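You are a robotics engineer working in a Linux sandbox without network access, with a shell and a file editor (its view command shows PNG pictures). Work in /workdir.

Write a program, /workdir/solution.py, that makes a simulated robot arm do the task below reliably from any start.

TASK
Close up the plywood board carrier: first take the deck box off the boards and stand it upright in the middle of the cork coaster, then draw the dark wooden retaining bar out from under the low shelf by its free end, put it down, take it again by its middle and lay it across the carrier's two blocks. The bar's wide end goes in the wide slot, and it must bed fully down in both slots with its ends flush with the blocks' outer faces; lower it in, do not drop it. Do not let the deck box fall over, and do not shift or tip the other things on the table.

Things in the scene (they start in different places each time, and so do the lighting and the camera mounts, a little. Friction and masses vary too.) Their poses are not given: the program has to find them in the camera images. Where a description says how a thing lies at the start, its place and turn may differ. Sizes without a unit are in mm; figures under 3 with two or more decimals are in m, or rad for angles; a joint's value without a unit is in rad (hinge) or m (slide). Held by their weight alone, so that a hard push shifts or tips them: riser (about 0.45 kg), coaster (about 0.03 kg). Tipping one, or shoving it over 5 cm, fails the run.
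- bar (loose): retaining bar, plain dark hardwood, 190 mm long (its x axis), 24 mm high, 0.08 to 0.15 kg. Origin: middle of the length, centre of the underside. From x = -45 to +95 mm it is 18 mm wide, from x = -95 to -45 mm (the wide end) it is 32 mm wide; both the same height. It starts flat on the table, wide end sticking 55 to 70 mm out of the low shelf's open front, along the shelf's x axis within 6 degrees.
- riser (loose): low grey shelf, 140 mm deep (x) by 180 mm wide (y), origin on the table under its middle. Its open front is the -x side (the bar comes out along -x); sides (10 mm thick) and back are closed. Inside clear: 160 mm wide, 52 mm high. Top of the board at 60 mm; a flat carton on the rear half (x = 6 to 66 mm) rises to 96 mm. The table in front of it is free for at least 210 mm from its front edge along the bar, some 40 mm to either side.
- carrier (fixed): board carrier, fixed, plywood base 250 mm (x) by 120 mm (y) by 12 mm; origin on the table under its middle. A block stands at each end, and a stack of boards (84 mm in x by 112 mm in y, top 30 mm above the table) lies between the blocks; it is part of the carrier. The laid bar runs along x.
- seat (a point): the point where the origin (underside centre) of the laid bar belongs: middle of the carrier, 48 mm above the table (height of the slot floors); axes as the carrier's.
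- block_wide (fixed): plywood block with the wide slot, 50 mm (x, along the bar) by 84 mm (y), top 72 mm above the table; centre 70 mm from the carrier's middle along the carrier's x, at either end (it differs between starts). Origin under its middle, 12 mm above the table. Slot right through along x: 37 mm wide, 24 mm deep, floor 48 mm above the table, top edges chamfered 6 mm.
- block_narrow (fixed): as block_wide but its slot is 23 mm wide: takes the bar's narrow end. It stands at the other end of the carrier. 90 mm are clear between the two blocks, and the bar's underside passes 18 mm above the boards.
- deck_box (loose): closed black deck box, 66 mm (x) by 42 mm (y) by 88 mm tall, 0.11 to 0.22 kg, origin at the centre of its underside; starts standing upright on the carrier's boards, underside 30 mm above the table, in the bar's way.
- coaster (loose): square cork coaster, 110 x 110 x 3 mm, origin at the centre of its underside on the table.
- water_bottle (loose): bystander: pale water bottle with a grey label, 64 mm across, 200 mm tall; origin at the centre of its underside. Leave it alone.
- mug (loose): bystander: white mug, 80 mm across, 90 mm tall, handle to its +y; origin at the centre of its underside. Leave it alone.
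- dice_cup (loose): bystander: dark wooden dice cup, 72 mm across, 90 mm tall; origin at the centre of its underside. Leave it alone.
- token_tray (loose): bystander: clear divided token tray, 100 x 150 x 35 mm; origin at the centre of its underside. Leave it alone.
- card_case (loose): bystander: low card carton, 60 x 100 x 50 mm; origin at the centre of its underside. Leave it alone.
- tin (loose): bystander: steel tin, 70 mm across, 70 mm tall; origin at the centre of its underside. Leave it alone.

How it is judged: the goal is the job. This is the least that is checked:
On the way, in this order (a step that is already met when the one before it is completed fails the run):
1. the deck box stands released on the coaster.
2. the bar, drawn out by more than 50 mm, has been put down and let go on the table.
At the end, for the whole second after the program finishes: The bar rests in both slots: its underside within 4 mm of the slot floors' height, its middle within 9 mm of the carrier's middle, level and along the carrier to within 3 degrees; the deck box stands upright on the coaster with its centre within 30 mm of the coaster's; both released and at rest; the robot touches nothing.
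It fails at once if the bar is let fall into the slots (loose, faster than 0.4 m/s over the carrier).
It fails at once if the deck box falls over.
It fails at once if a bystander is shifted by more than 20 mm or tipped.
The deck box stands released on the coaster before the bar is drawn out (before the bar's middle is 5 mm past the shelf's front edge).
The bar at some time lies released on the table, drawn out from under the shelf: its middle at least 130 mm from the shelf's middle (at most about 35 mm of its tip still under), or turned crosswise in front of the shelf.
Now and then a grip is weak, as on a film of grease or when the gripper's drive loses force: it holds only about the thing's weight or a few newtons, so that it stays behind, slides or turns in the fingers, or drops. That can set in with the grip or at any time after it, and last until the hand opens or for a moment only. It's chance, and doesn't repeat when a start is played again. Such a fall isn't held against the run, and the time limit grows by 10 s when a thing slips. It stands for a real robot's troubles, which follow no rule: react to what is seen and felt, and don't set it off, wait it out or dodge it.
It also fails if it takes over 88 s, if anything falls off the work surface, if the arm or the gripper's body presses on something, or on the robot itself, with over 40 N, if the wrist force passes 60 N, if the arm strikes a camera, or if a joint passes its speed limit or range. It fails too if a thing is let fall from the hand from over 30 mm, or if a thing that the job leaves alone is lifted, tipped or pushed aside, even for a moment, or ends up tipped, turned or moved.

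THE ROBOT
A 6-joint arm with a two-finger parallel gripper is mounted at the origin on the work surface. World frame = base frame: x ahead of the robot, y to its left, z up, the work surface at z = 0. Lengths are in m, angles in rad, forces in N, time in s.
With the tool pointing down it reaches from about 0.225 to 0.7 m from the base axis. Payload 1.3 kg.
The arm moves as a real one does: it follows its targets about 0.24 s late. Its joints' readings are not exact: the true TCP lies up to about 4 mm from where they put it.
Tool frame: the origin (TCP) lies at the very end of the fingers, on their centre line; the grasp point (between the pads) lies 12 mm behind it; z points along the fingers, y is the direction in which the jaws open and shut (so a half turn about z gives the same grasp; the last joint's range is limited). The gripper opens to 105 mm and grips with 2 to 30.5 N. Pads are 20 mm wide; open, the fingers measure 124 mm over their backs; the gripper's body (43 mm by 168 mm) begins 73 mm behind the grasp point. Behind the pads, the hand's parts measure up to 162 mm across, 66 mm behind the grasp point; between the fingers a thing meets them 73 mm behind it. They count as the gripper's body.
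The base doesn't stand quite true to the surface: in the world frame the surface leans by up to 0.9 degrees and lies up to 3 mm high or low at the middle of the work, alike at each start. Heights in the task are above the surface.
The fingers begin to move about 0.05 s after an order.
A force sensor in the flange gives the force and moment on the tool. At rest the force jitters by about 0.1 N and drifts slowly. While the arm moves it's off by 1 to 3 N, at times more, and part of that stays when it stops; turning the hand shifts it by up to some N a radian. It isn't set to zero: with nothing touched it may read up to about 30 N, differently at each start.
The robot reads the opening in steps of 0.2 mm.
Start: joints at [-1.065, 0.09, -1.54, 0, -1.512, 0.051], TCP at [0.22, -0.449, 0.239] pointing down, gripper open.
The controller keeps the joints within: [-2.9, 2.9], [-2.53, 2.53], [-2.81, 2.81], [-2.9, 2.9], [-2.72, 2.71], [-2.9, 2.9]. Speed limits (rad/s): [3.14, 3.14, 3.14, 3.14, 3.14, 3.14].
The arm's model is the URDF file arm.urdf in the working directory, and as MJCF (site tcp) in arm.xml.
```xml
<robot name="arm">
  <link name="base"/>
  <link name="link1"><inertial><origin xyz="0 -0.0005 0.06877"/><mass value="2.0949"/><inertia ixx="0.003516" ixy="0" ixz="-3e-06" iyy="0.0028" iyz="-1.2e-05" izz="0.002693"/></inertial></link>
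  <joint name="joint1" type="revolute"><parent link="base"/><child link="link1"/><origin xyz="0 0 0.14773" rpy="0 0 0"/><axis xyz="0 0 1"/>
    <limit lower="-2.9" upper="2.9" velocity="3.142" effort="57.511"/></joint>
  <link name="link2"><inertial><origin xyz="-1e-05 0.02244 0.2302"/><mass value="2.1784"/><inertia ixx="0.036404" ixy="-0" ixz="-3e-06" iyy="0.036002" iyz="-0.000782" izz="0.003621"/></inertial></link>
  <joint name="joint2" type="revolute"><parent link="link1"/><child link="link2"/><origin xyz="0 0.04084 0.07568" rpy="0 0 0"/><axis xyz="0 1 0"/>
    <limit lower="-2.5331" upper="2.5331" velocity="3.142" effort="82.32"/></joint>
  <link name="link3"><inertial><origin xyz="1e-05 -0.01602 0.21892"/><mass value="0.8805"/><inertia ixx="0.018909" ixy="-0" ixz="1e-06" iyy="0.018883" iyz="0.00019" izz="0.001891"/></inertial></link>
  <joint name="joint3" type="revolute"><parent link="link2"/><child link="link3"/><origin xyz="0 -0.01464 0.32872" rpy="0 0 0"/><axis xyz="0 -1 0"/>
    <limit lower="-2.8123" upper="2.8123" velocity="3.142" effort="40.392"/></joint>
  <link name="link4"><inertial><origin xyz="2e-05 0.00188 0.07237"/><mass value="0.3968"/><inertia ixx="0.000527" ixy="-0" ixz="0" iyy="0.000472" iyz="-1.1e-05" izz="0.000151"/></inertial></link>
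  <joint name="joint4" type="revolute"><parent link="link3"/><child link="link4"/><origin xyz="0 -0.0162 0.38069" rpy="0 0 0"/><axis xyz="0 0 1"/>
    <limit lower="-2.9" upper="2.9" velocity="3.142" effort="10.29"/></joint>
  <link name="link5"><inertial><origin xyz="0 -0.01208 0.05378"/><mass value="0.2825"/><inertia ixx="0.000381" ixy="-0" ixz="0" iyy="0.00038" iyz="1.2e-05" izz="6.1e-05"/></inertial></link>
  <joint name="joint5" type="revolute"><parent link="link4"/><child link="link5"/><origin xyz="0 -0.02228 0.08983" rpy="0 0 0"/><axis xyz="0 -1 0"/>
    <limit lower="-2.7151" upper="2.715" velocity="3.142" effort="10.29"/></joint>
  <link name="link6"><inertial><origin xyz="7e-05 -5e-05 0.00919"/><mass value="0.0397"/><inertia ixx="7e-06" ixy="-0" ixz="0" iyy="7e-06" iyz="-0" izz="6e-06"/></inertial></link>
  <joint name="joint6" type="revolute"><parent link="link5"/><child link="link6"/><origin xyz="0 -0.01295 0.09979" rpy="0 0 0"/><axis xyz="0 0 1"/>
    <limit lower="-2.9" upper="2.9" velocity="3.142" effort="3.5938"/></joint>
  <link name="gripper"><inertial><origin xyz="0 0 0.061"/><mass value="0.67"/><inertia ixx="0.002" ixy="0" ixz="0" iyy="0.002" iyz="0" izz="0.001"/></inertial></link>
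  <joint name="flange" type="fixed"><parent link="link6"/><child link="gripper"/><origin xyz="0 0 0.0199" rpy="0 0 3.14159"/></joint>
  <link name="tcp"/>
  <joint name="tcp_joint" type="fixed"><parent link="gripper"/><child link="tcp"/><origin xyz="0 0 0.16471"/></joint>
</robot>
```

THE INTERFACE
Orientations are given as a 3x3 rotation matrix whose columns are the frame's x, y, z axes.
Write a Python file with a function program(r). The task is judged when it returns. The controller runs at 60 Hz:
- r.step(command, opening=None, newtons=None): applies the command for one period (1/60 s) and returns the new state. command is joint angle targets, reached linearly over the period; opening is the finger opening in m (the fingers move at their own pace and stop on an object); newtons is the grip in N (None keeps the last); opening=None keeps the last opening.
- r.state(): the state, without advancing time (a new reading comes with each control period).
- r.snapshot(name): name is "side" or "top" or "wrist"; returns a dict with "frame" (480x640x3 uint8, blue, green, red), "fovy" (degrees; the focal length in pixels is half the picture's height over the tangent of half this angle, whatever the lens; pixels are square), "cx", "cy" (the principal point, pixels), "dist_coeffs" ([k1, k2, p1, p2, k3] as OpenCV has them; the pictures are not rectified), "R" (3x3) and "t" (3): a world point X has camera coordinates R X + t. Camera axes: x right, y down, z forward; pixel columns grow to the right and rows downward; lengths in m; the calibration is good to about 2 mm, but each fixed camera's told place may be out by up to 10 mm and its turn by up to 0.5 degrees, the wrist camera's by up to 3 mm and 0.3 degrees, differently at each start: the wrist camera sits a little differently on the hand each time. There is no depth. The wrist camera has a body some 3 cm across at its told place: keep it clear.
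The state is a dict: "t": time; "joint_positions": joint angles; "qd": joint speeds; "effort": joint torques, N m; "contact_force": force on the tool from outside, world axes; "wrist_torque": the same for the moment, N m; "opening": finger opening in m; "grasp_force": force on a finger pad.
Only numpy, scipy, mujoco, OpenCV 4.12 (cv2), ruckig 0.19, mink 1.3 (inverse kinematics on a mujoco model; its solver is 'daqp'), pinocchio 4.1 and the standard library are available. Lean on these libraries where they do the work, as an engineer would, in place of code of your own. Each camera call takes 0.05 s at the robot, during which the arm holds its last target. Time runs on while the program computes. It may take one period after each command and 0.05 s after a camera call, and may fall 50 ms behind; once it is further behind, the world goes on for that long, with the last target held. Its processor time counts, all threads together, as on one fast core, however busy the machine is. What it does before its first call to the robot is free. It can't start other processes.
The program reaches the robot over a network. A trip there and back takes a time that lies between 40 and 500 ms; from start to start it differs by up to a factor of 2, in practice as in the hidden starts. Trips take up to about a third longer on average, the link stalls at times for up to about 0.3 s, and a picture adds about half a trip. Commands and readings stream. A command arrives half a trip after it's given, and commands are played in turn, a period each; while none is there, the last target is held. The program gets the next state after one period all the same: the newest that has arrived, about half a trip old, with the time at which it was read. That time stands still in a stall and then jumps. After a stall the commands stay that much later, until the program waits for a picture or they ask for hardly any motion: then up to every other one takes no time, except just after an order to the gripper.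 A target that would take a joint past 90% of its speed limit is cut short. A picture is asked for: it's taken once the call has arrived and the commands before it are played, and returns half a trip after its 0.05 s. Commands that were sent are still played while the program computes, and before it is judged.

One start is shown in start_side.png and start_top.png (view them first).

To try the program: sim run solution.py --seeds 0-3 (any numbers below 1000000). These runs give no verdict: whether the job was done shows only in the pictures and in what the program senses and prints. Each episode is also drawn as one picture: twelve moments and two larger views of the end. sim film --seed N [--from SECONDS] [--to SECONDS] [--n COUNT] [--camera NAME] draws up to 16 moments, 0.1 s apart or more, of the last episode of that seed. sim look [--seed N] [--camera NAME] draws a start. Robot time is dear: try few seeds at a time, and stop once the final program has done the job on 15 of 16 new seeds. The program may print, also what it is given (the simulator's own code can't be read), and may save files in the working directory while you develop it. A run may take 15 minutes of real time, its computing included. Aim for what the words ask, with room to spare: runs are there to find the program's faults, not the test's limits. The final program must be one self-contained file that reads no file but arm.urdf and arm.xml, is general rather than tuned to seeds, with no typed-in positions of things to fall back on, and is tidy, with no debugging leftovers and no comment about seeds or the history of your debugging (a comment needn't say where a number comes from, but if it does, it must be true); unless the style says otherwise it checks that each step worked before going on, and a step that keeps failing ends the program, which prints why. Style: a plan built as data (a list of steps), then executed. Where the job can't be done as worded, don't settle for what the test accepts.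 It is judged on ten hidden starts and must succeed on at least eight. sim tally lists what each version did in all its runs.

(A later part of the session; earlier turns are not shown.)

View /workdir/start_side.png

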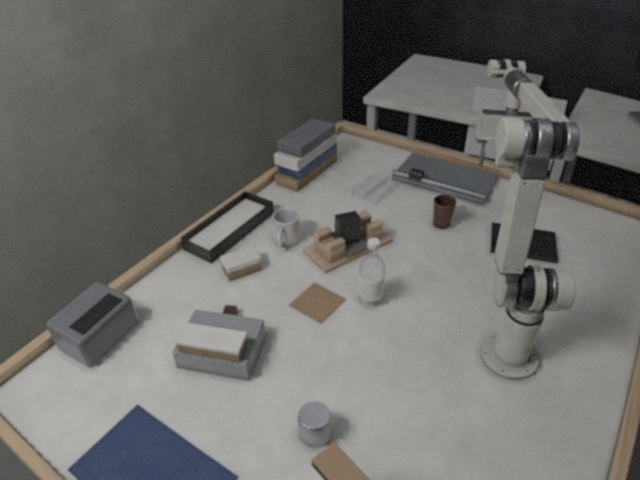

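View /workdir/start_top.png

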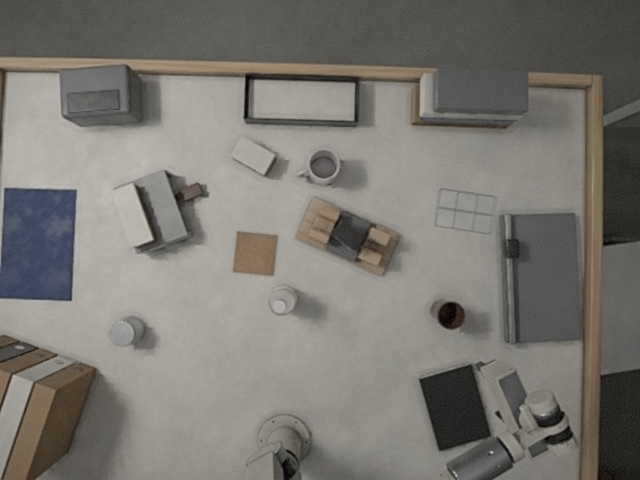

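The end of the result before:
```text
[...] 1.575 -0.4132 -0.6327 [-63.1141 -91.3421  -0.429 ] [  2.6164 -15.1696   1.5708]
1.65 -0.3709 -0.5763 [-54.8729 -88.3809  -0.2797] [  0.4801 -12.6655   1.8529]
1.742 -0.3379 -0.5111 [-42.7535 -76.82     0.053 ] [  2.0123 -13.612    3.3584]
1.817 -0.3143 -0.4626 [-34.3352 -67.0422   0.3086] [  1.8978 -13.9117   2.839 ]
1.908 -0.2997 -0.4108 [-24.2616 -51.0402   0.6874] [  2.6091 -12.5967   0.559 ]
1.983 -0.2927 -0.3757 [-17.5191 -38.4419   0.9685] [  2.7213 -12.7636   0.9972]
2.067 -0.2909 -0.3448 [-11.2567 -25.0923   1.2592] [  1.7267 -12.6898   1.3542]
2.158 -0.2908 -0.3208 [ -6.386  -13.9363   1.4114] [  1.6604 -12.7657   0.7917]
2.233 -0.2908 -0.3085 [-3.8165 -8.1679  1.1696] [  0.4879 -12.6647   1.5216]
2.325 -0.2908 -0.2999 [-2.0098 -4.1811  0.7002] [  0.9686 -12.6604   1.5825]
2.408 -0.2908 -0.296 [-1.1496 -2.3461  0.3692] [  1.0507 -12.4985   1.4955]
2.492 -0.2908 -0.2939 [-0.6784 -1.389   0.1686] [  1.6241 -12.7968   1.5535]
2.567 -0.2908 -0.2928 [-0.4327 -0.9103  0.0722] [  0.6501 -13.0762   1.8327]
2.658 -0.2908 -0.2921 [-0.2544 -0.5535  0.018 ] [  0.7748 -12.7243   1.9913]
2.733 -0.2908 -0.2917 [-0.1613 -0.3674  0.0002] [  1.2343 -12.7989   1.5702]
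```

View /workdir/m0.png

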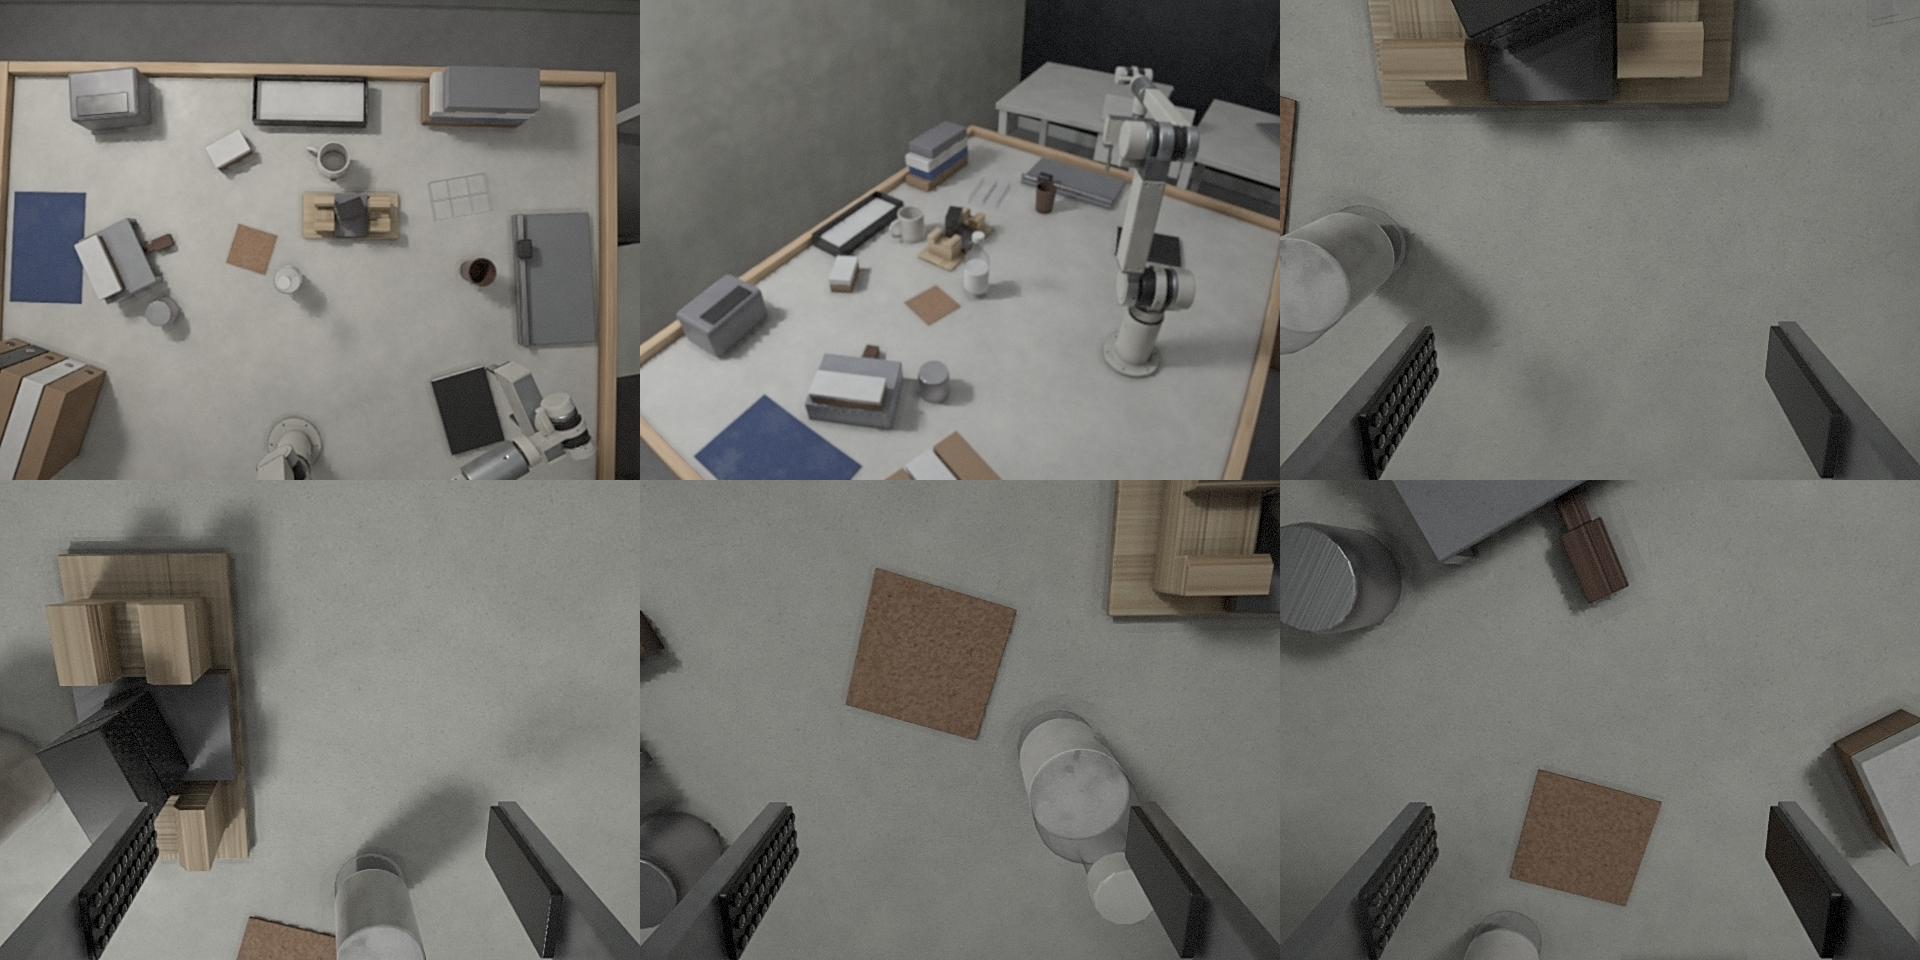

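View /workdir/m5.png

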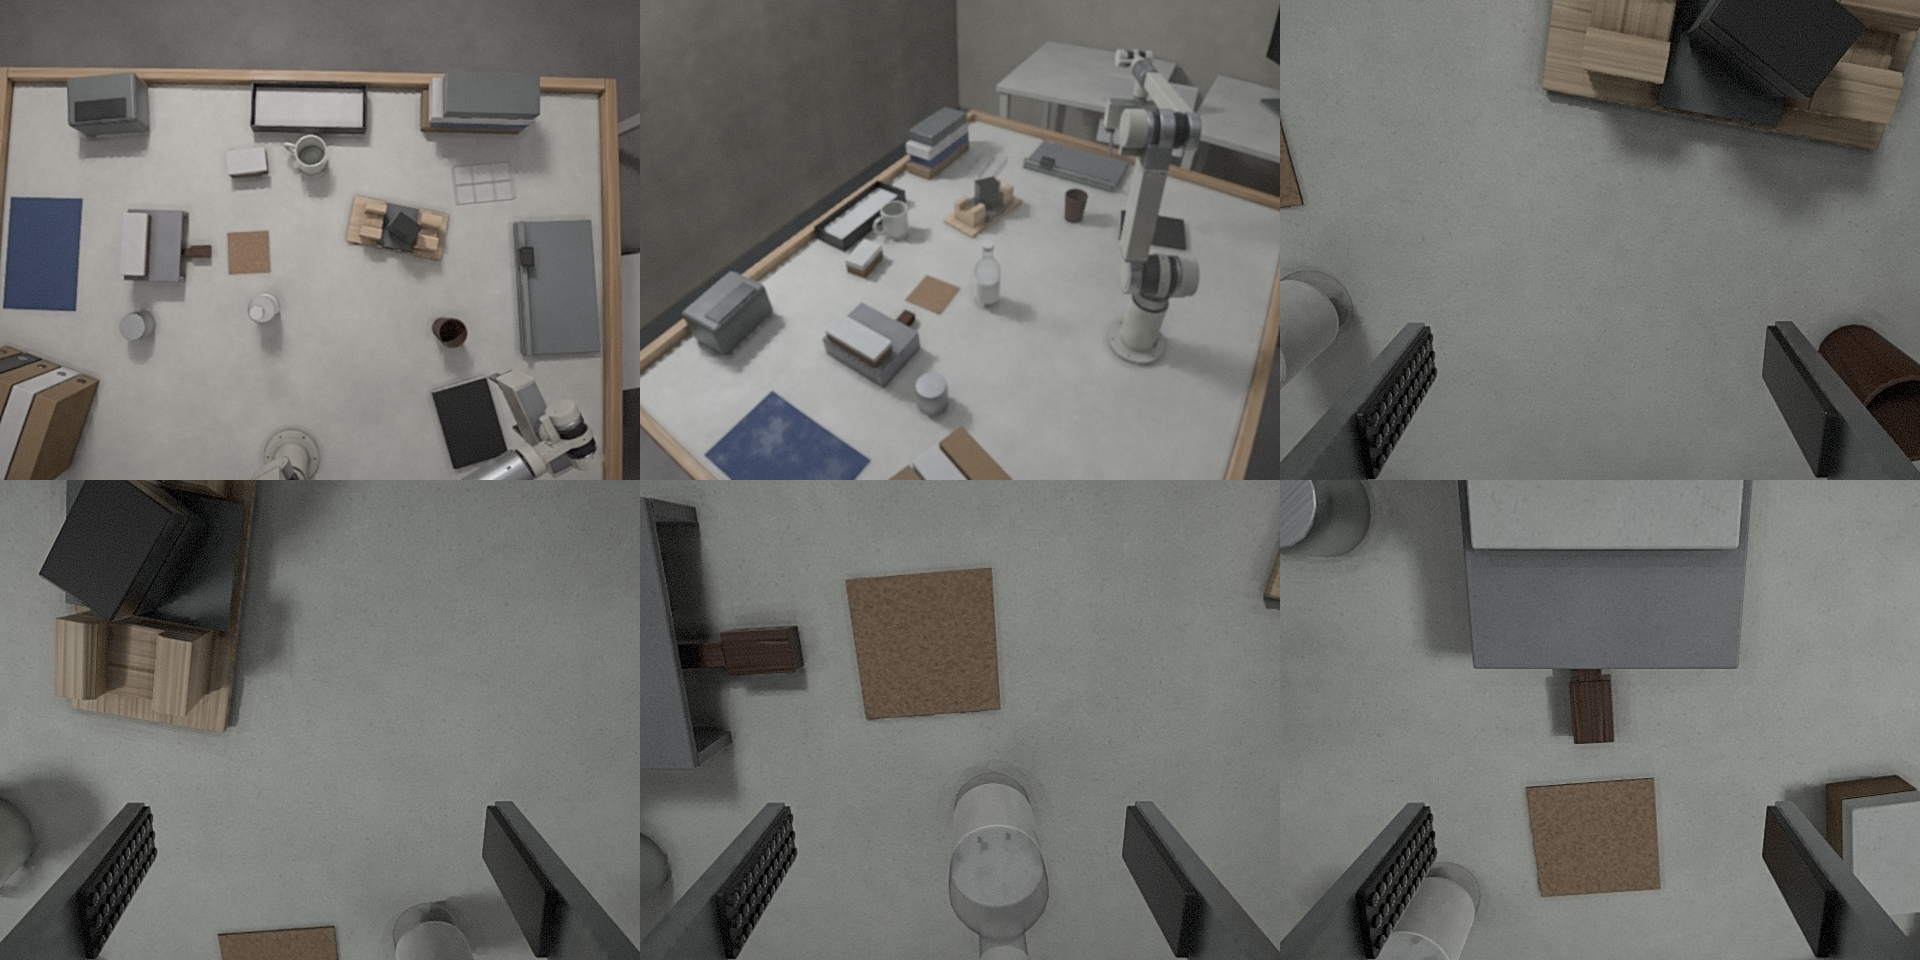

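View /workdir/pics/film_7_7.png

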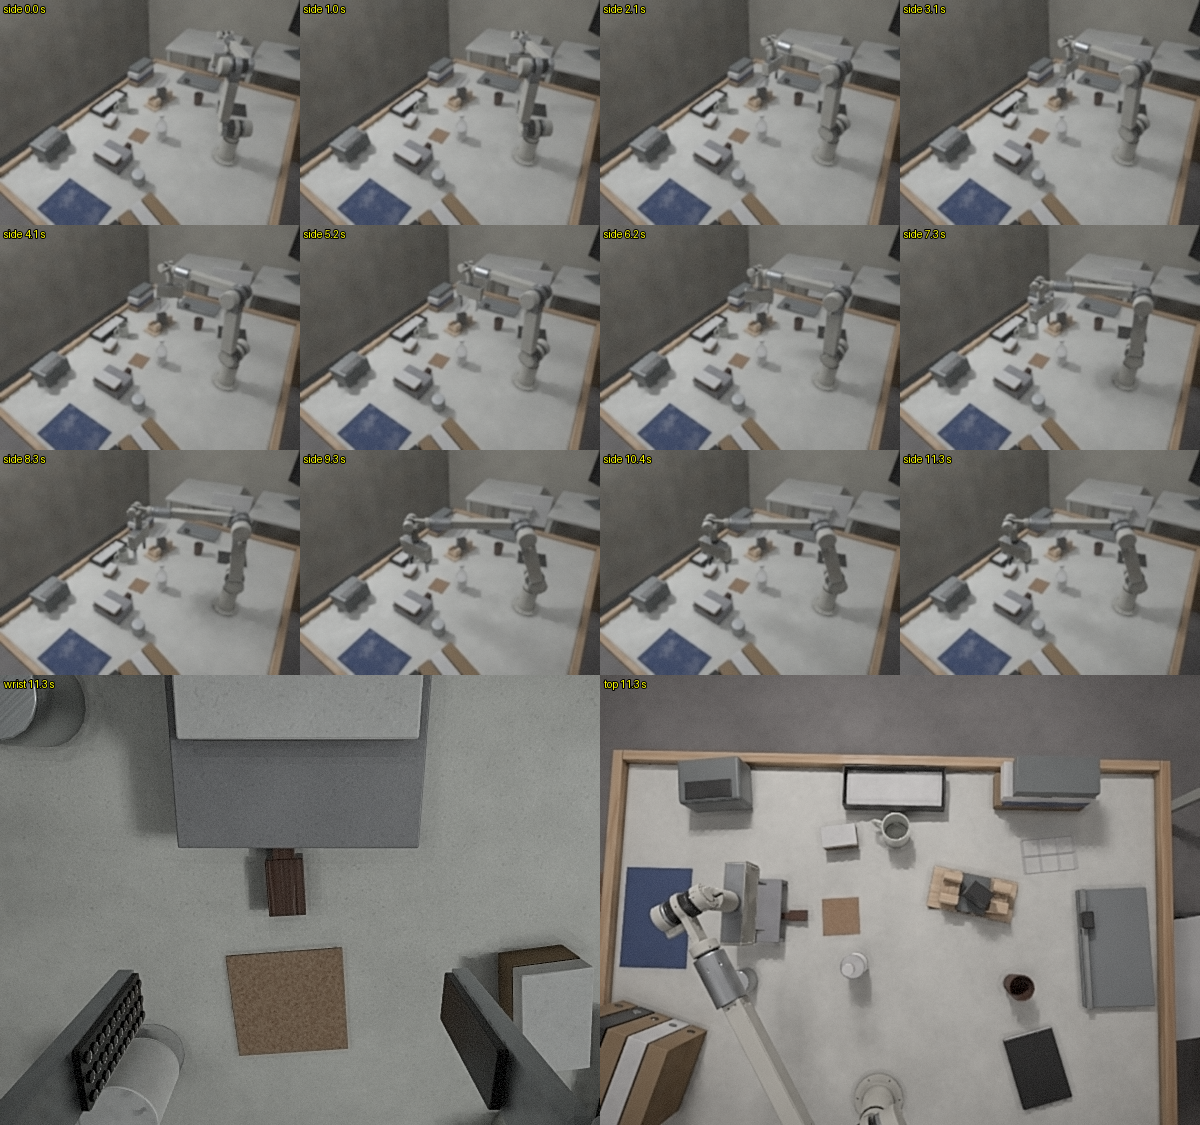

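```bash
cd /workdir; python -c "
import pickle,glob,cv2,numpy as np
F=sorted(glob.glob('data/s_*.pkl'));S=[pickle.load(open(f,'rb'))[0] for f in F]
g=lambda im:(255*(im/255.)**.6).astype('uint8')
cv2.imwrite('m0.png',np.vstack([np.hstack([g(s[3]['frame']) for s in S[:3]]),np.hstack([g(s[3]['frame']) for s in S[3:]])]))
z=lambda im,k:cv2.resize(im,None,fx=k,fy=k,interpolation=cv2.INTER_CUBIC)
im=g(S[1][2]['frame'])
cv2.imwrite('m1.png',np.hstack([z(im[300:,:190],5),z(im[300:,450:],5)]))
cv2.imwrite('m2.png',np.vstack([np.hstack([z(S[k][0]['frame'][110:350,100:420],3),z(S[k][1]['frame'][180:420,150:470],3)]) for k in (1,4)]))
"
```

View /workdir/m0.png

View /workdir/m1.png

View /workdir/m2.png

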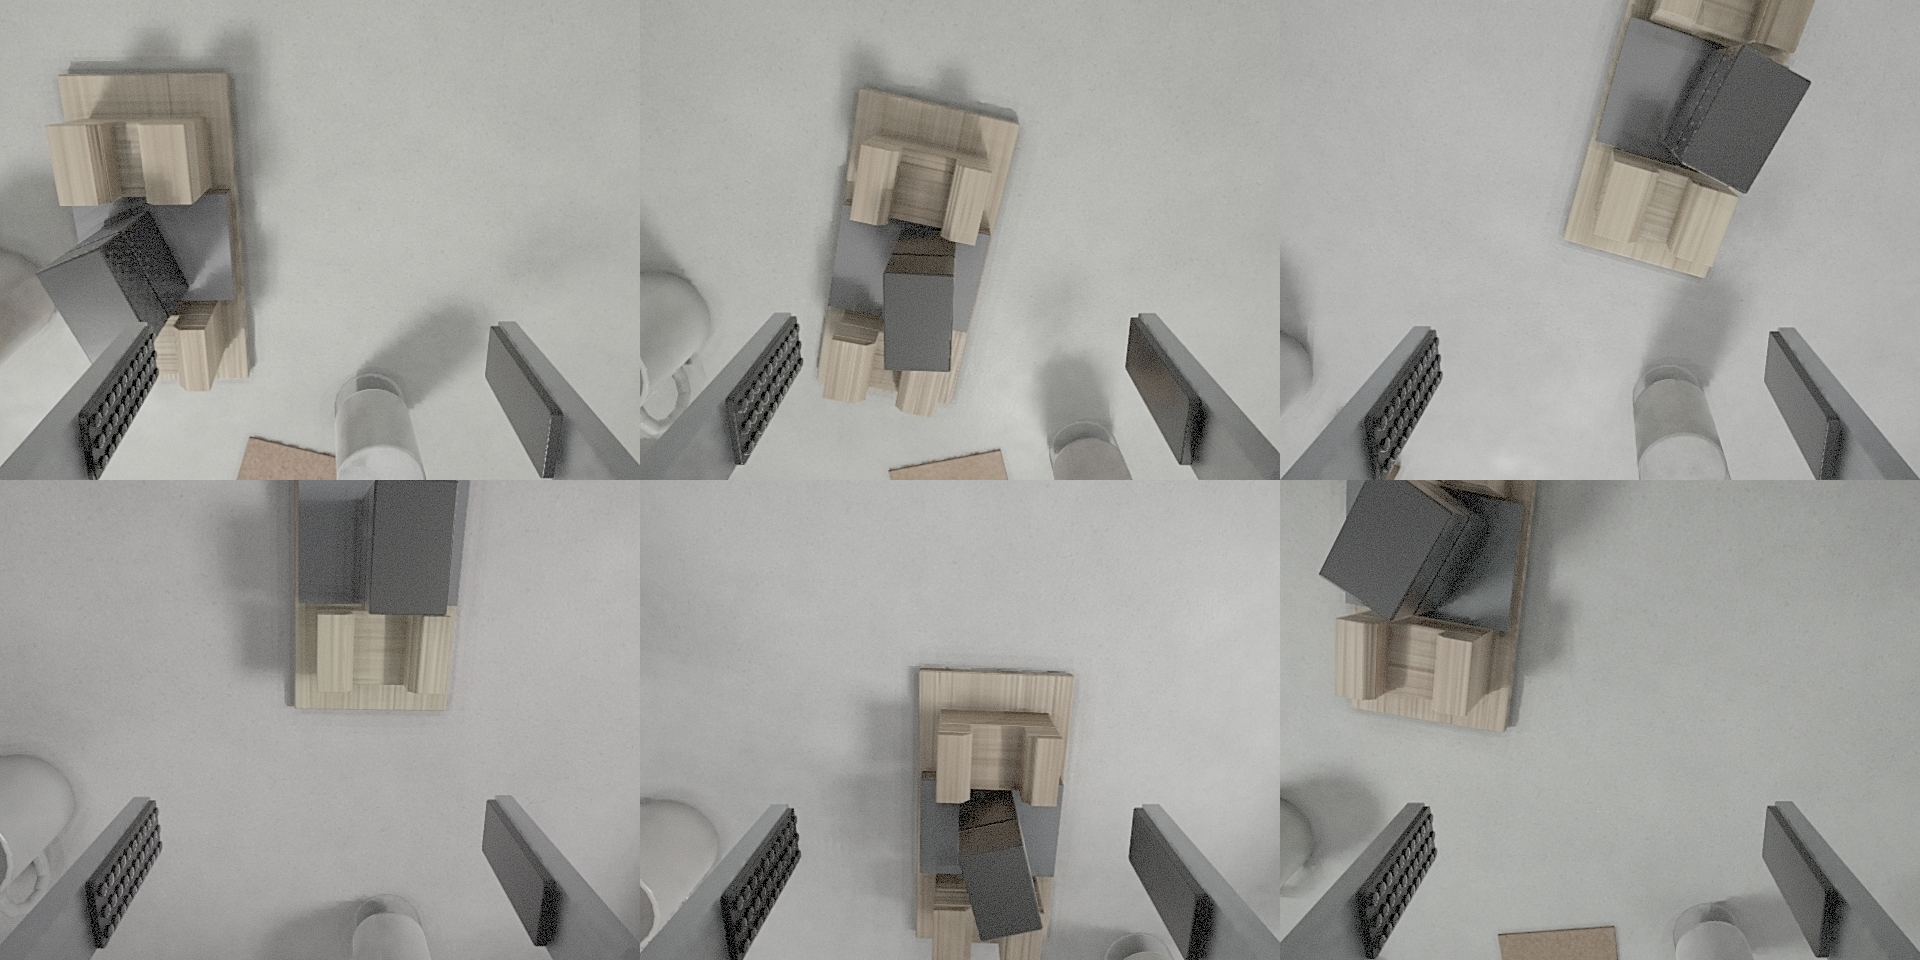

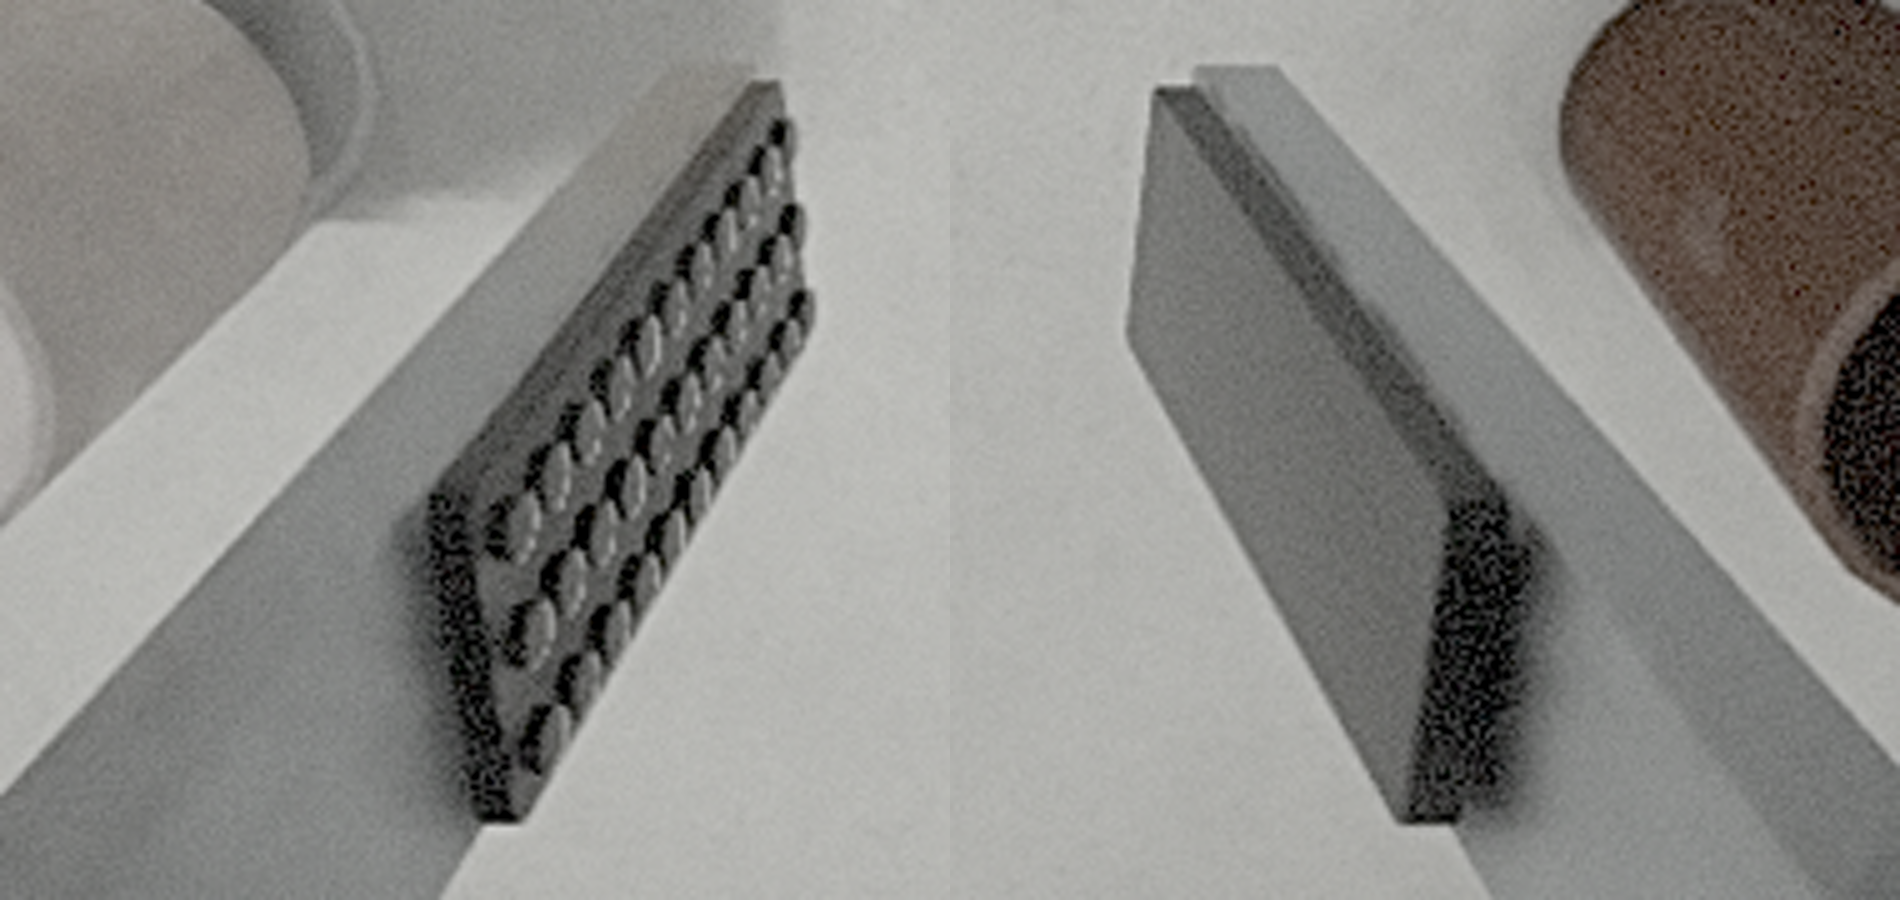

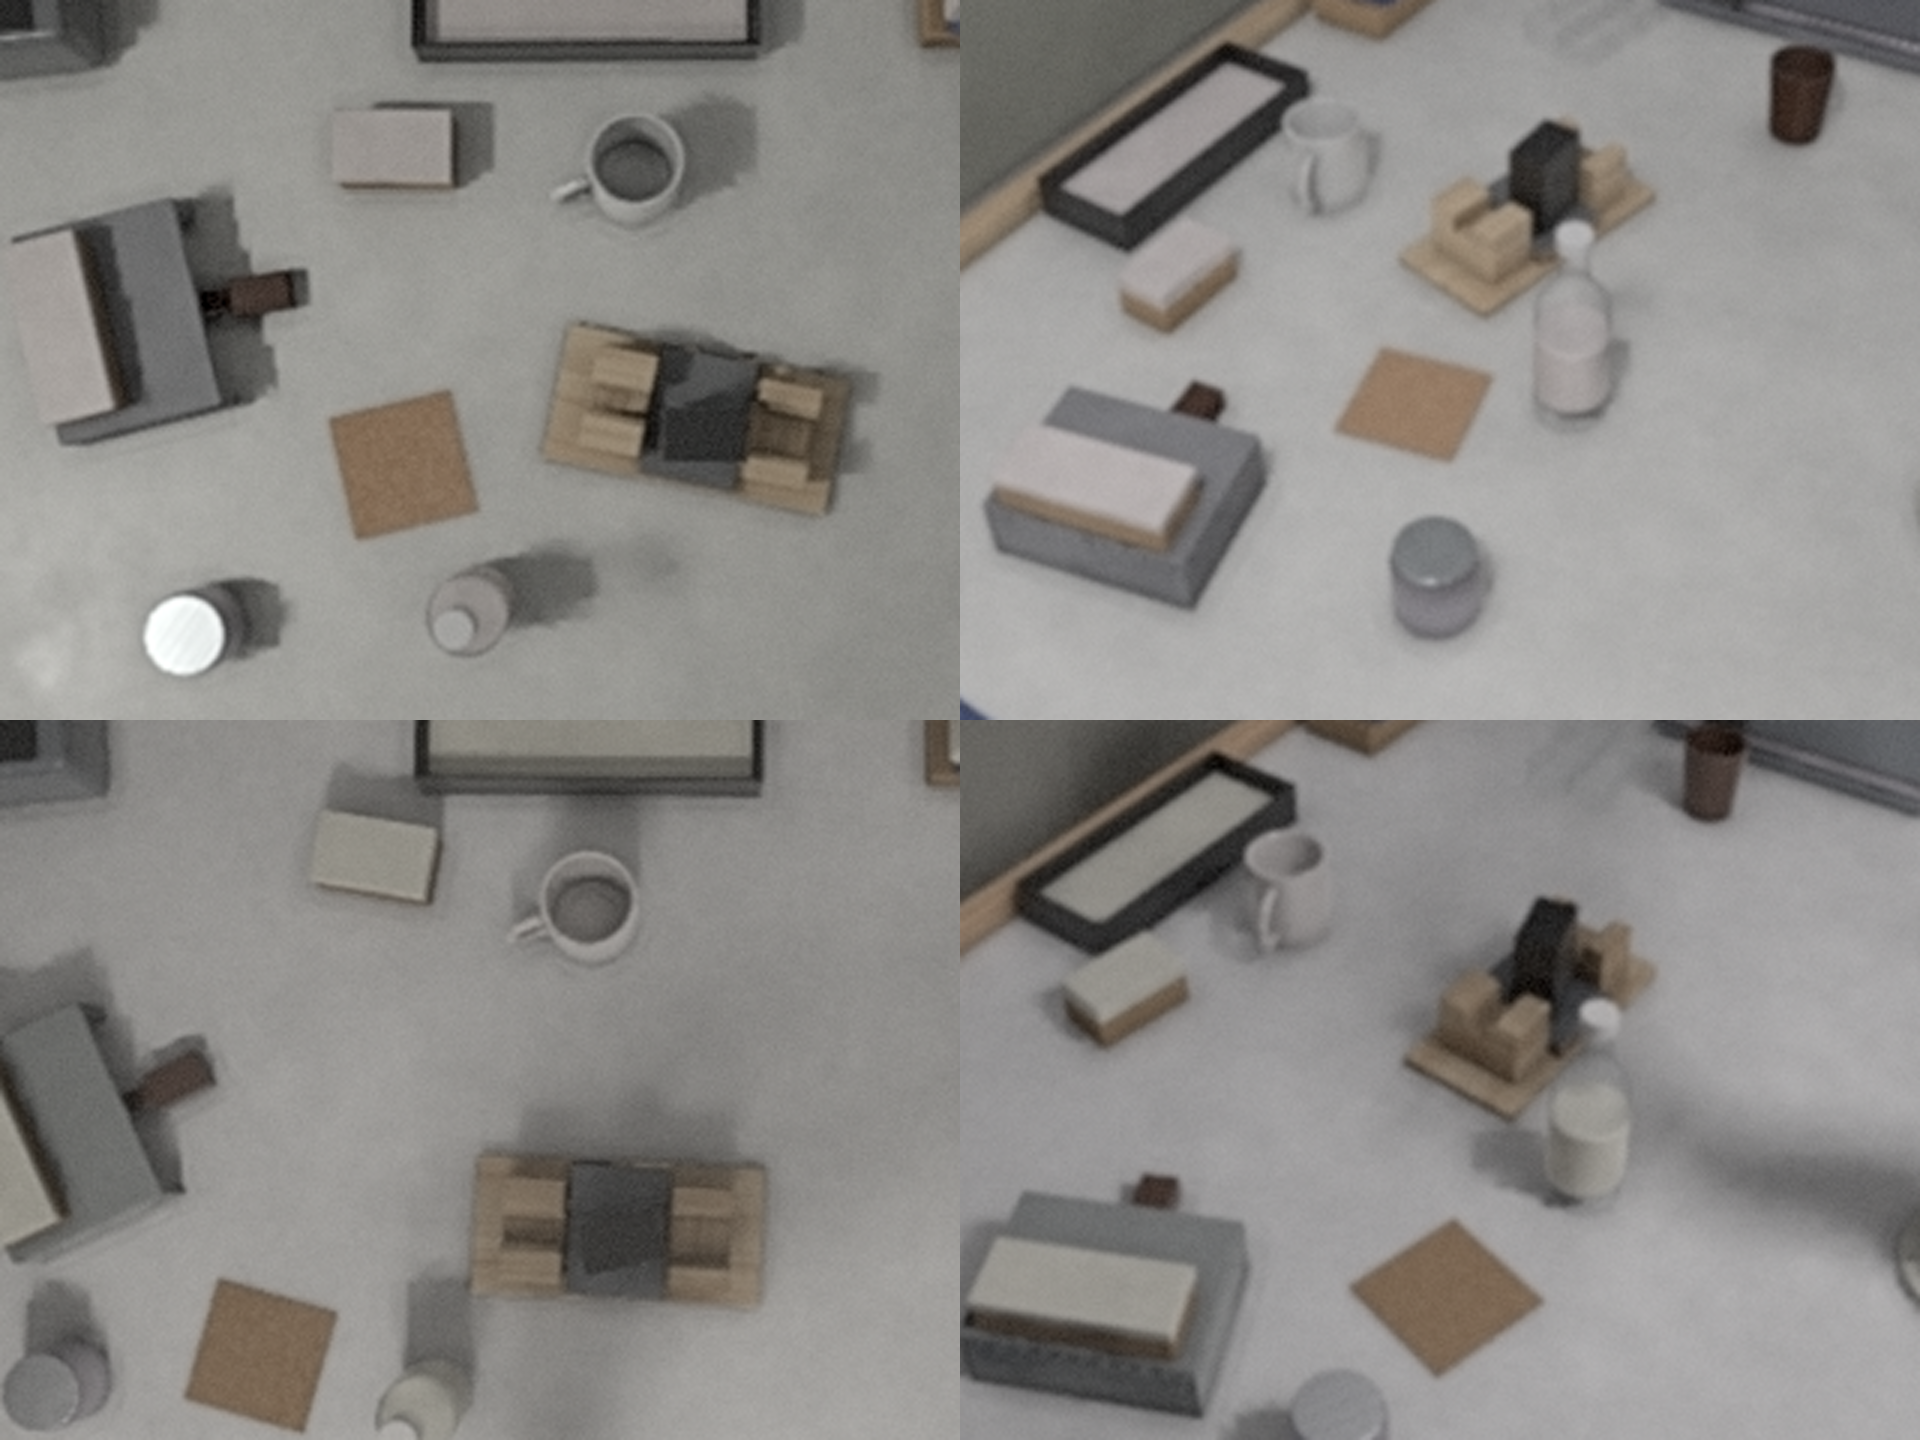

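```bash
cd /workdir; cat > dev/vis.py <<'E'
import itertools
import cv2
import numpy as np
from scipy.spatial.transform import Rotation

MM = 1e-3

# ---------------------------------------------------------------- geometry

def pose(x=0.0, y=0.0, z=0.0, yaw=0.0):
    c, s = np.cos(yaw), np.sin(yaw)
    return np.array([[c, -s, 0, x], [s, c, 0, y], [0, 0, 1, z], [0, 0, 0, 1.0]])


def nudge(d):
    """Rigid motion from a shift d[:3] and a rotation vector d[3:]."""
    T = np.eye(4)
    T[:3, :3], T[:3, 3] = Rotation.from_rotvec(d[3:]).as_matrix(), d[:3]
    return T


def apply(T, points):
    return points @ T[:3, :3].T + T[:3, 3]


def yaw_of(T):
    return np.arctan2(T[1, 0], T[0, 0])


def wrap(angle, period=2 * np.pi):
    return (angle + period / 2) % period - period / 2


inv = np.linalg.inv


class Shape:
    """A union of boxes (x0, x1, y0, y1, z0, z1 in mm) with points sampled along its convex edges."""

    def __init__(self, boxes, spacing=4):
        boxes = np.array(boxes, float).reshape(-1, 3, 2) * MM
        self.low, self.high = boxes[:, :, 0], boxes[:, :, 1]
        points, tangents = [], []
        for box, axis in itertools.product(boxes, range(3)):
            a, b = (axis + 1) % 3, (axis + 2) % 3
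            count = int(np.ptp(box[axis]) / (spacing * MM))
            around = np.array([i * np.eye(3)[a] + j * np.eye(3)[b] for i in (-1, 1) for j in (-1, 1)]) * 0.1 * MM
            for u, v in itertools.product(box[a], box[b]):
                p = np.zeros((count, 3))
                p[:, axis] = box[axis, 0] + (np.arange(count) + 0.5) / max(count, 1) * np.ptp(box[axis])
                p[:, a], p[:, b] = u, v
                probes = (p[:, None] + around)[:, :, None]
                convex = ((probes > self.low) & (probes < self.high)).all(3).any(2).sum(1) == 1
                points.append(p[convex])
                tangents.append(np.tile(np.eye(3)[axis], (convex.sum(), 1)))
        self.points, self.tangents = np.vstack(points), np.vstack(tangents)

    def hides(self, points, eye, grow):
        """Which of the points (own frame) the shape, grown by `grow`, hides from the eye."""
        ray = (eye - points)[:, None] + 1e-12
        a = (self.low - grow - points[:, None]) / ray
        b = (self.high + grow - points[:, None]) / ray
        enter, leave = np.minimum(a, b).max(2), np.maximum(a, b).min(2)
        return ((enter < leave) & (leave > 0) & (enter < 1)).any(1)


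def slotted_block(x, slot):
    posts = [(x - 25, x + 25, *sorted((side * inner, side * 42)), z0, z1)
             for side in (-1, 1) for inner, z0, z1 in ((slot / 2, 48, 66), (slot / 2 + 6, 66, 72))]
    return [(x - 25, x + 25, -42, 42, 12, 48)] + posts


# The carrier's frame has the wide block at -x, so that the laid bar has the same axes.
CARRIER = Shape([(-125, 125, -60, 60, 0, 12), (-42, 42, -56, 56, 12, 30)] + slotted_block(-70, 37) + slotted_block(70, 23))
BAR = Shape([(-95, -45, -16, 16, 0, 24), (-45, 95, -9, 9, 0, 24)], 3)
DECK_BOX = Shape([(-33, 33, -21, 21, 0, 88)], 3)
COASTER = Shape([(-55, 55, -55, 55, 0, 3)])
SHELF = Shape([(-70, 70, -90, 90, 52, 60), (-70, 70, -90, -80, 0, 52), (-70, 70, 80, 90, 0, 52),
               (60, 70, -80, 80, 0, 52), (6, 66, -80, 80, 60, 96)], 5)
CARD_CASE = Shape([(-30, 30, -50, 50, 0, 50)])


# ---------------------------------------------------------------- vision

class View:
    """One picture, calibrated in the table frame."""

    def __init__(self, shot, world_from_table):
        T = np.eye(4)
        T[:3, :3], T[:3, 3] = shot["R"], shot["t"]
        self.from_table = T @ world_from_table
        self.focal = shot["frame"].shape[0] / 2 / np.tan(np.radians(shot["fovy"]) / 2)
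        self.centre = np.array([shot["cx"], shot["cy"]])
        self.dist = np.array(shot["dist_coeffs"], float)
        b, g, r = cv2.split(np.sqrt(cv2.GaussianBlur(shot["frame"].astype(np.float32), (0, 0), 0.8) + 8))
        grey, warmth = (b + g + r) / 3, r - b
        table = grey > np.median(grey)
        scale = np.percentile(grey, 70)
        warmth -= grey * np.median(warmth[table] / grey[table])
        self.image = cv2.merge([grey, 1.5 * warmth]) / scale
        self.occluders = []

    @property
    def eye(self):
        return inv(self.from_table)[:3, 3]

    def project(self, points):
        p = apply(self.from_table, points)
        xy = p[..., :2] / np.maximum(p[..., 2:], 1e-3)
        k1, k2, p1, p2, k3 = self.dist
        x, y = xy[..., 0], xy[..., 1]
        r2 = np.minimum(x * x + y * y, 1.5)
        radial = 1 + r2 * (k1 + r2 * (k2 + r2 * k3))
        u = x * radial + 2 * p1 * x * y + p2 * (r2 + 2 * x * x)
        v = y * radial + 2 * p2 * x * y + p1 * (r2 + 2 * y * y)
        return np.stack([u, v], -1) * self.focal + self.centre

    def sample(self, pixels):
        return cv2.remap(self.image, pixels.astype(np.float32), None, cv2.INTER_LINEAR, borderMode=cv2.BORDER_REPLICATE)

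    def edges(self, shape, T, reach, others=()):
        """For each visible edge point: the picture's contrast along the edge's normal, -reach to +reach pixels
        away, and how far the point moves along that normal with each of the shape's six motions."""
        points, eye = apply(T, shape.points), self.eye
        uv = self.project(points)
        seen = (uv > 5).all(1) & (uv < np.array(self.image.shape[1::-1]) - 6).all(1)
        seen &= ~shape.hides(shape.points, apply(inv(T), eye), -0.2 * MM)
        for other, U in (*self.occluders, *others):
            seen &= ~other.hides(apply(inv(U), points), apply(inv(U), eye), 1.0 * MM)
        along = self.project(apply(T, shape.points + MM * shape.tangents)) - uv
        length = np.linalg.norm(along, axis=1)
        seen &= length > 0.3 * np.percentile(length, 90)
        if seen.sum() < 8:
            return np.zeros((0, 2 * reach + 1)), np.zeros((0, 6))
        local, uv, along = shape.points[seen], uv[seen], along[seen] / length[seen, None]
        normal = along[:, ::-1] * (1, -1)
        motions = [np.broadcast_to(e, local.shape) for e in np.eye(3)] + [np.cross(e, local) for e in np.eye(3)]
        moved = self.project(apply(T, local + 1e-4 * np.array(motions))) - uv
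        jacobian = (moved * normal).sum(2).T / 1e-4
        line = uv[:, None] + np.arange(-reach - 1, reach + 2)[:, None] * normal[:, None]
        profile = sum(self.sample(line + k * along[:, None]) for k in (-3, -1.5, 0, 1.5, 3)) / 5
        return np.linalg.norm(profile[:, 2:] - profile[:, :-2], axis=2), jacobian


def saturate(contrast):
    return contrast ** 2 / (contrast ** 2 + 0.03 ** 2)


def search(view, shape, T, span, turns, others=(), step=1.5 * MM):
    """Try all shifts within +-span in the shape's own plane, at each turn; return the pose that meets most edges."""
    ticks = np.arange(-span, span + step / 2, step)
    shifts = np.array(list(itertools.product(ticks, ticks)))
    reach = int(1.5 * span * view.focal / np.linalg.norm(view.eye - T[:3, 3])) + 8
    best = (-np.inf, T)
    for turn in turns:
        U = T @ pose(yaw=turn)
        contrast, jacobian = view.edges(shape, U, reach, others)
        if len(contrast):
            strength = saturate(contrast).astype(np.float32)
            strength = cv2.blur(strength, (3, 1)) - cv2.blur(strength, (15, 1))
            index = np.clip(np.rint(jacobian[:, :2] @ shifts.T).astype(int) + reach, 0, 2 * reach)
            score = np.take_along_axis(strength, index, 1).sum(0) / np.sqrt(len(index))
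            if score.max() > best[0]:
                best = (score.max(), U @ pose(*shifts[score.argmax()]))
    return best[1]


def refine(views, shape, T, freedom, others=(), reaches=(6, 5, 4, 3, 3, 2)):
    """Robust Gauss-Newton fit of the shape's edges. `freedom` holds the expected error of T in each of its six
    motions. Returns the pose and the share of the visible edge points that lie on an edge in the pictures."""
    total, stiffness = np.zeros(6), np.diag(1 / np.maximum(freedom, 1e-7) ** 2)
    for reach in reaches:
        contrast, jacobian = map(np.vstack, zip(*(v.edges(shape, T @ nudge(total), reach + 1, others) for v in views)))
        if not len(contrast):
            return T, 0.0
        left, mid, right = contrast[:, :-2], contrast[:, 1:-1], contrast[:, 2:]
        offsets = np.arange(-reach, reach + 1)
        merit = ((mid >= left) & (mid > right)) * np.sqrt(mid) * np.exp(-0.5 * (offsets / (0.8 * reach)) ** 2)
        pick = np.arange(len(mid)), merit.argmax(1)
        miss = offsets[pick[1]] + 0.5 * (right - left)[pick] / np.maximum((2 * mid - left - right)[pick], 1e-9)
        trust = saturate(mid[pick]) * (merit[pick] > 0)
        miss[trust == 0] = 0
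        step = np.zeros(6)
        for _ in range(4):
            weight = 0.3 * trust / (1 + ((miss - jacobian @ step) / (0.35 * reach)) ** 2)
            step = np.linalg.solve(jacobian.T * weight @ jacobian + stiffness,
                                   jacobian.T @ (weight * miss) - stiffness @ total)
        total += step
    return T @ nudge(total), float(np.mean(trust * (abs(miss - jacobian @ step) < 1.3)))


class Plan:
    """The top picture resampled onto level planes over the robot's reach, for finding things anywhere on them."""
    CELL = 3 * MM
    DIRECTIONS = 12

    def __init__(self, view):
        self.view = view
        self.xy = np.stack(np.meshgrid(np.arange(0.05, 0.85, self.CELL), np.arange(-0.7, 0.7, self.CELL), indexing="ij"), -1)
        radius = np.linalg.norm(self.xy, axis=2)
        self.vacant = (radius > 0.2) & (radius < 0.8)
        self.layers = {}

    def layer(self, z):
        """(grey, warmth) on the plane at height z."""
        if z not in self.layers:
            self.layers[z] = self.view.sample(self.view.project(np.dstack([self.xy, np.full(self.vacant.shape, z)])))
        return self.layers[z]

    def oriented_edges(self, z):
        """For each direction of an edge's normal: how clearly such an edge runs through each cell."""
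        gx, gy = (cv2.Sobel(self.layer(z), cv2.CV_32F, dx, 1 - dx) / 4 for dx in (0, 1))
        xx, xy, yy = (gx * gx).sum(2), (gx * gy).sum(2), (gy * gy).sum(2)
        norm = xx + yy + 0.03 ** 2
        a, b = (xx - yy) / norm, 2 * xy / norm
        return [float(np.cos(t)) * a + float(np.sin(t)) * b for t in np.arange(self.DIRECTIONS) * 2 * np.pi / self.DIRECTIONS]

    def gather(self, maps, offsets):
        """Mean over k of maps[k], read at offsets[k] from each cell."""
        h, w = self.vacant.shape
        total = np.zeros((h, w), np.float32)
        for values, (i, j) in zip(maps, np.rint(offsets / self.CELL).astype(int)):
            total[max(-i, 0):h - max(i, 0), max(-j, 0):w - max(j, 0)] += values[max(i, 0):h + min(i, 0), max(j, 0):w + min(j, 0)]
        return total / len(offsets)

    def outline(self, edges, points, normals):
        index = np.rint(normals / np.pi * self.DIRECTIONS).astype(int) % self.DIRECTIONS
        return self.gather([edges[k] for k in index], points)

    def circle(self, edges, radius):
        angles = np.linspace(0, 2 * np.pi, 48, endpoint=False)
        return self.outline(edges, radius * np.c_[np.cos(angles), np.sin(angles)], angles)

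    def rectangle(self, edges, length, width, yaw):
        u, one = np.linspace(-0.85, 0.85, 8), np.ones(8)
        points = np.vstack([np.c_[one, u], np.c_[-one, u], np.c_[u, one], np.c_[u, -one]]) * (length / 2, width / 2)
        return self.outline(edges, points @ pose(yaw=yaw)[:2, :2].T, yaw + np.repeat([0, np.pi / 2], 16))

    def patch(self, values, xs, ys, yaw):
        """Mean of the values on the lattice xs by ys (mm), turned by yaw, about each cell."""
        points = np.array(list(itertools.product(xs, ys))) * MM @ pose(yaw=yaw)[:2, :2].T
        return self.gather([values] * len(points), points)

    def best(self, score_at, yaws=(0.0,), where=True):
        """The vacant pose with the highest score, and that score."""
        found = (None, -np.inf)
        for yaw in yaws:
            score = np.where(self.vacant & where, score_at(yaw), -np.inf)
            cell = np.unravel_index(score.argmax(), score.shape)
            if score[cell] > found[1]:
                found = (pose(*self.xy[cell], yaw=yaw), float(score[cell]))
        return found

    def inside(self, T, length, width):
        local = (self.xy - T[:2, 3]) @ T[:2, :2]
        return (abs(local) < (length / 2, width / 2)).all(2)

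    def claim(self, T, length, width):
        self.vacant &= ~self.inside(T, length, width)
E
cat > dev/t1.py <<'E'
import sys;sys.path.insert(0,'dev')
from vis import *
import pickle,glob
S=[pickle.load(open(f,'rb'))[0] for f in sorted(glob.glob('data/s_*.pkl'))]
out=[]
for s in S:
    P=Plan(View(s[0],np.eye(4)));L=P.layer(0.)
    out.append(np.vstack([L[::-1,::-1,0]*200,L[::-1,::-1,1]*600+60]))
cv2.imwrite('m0.png',np.vstack([np.hstack(out[:3]),np.hstack(out[3:])]).clip(0,255))
# finger corners
for s in S[1:2]:
  v=View(s[2],np.eye(4))
E
python dev/t1.py
```

View /workdir/m0.png

```text
[ WARN:0@1.138] global loadsave.cpp:1063 imwrite_ Unsupported depth image for selected encoder is fallbacked to CV_8U.
```

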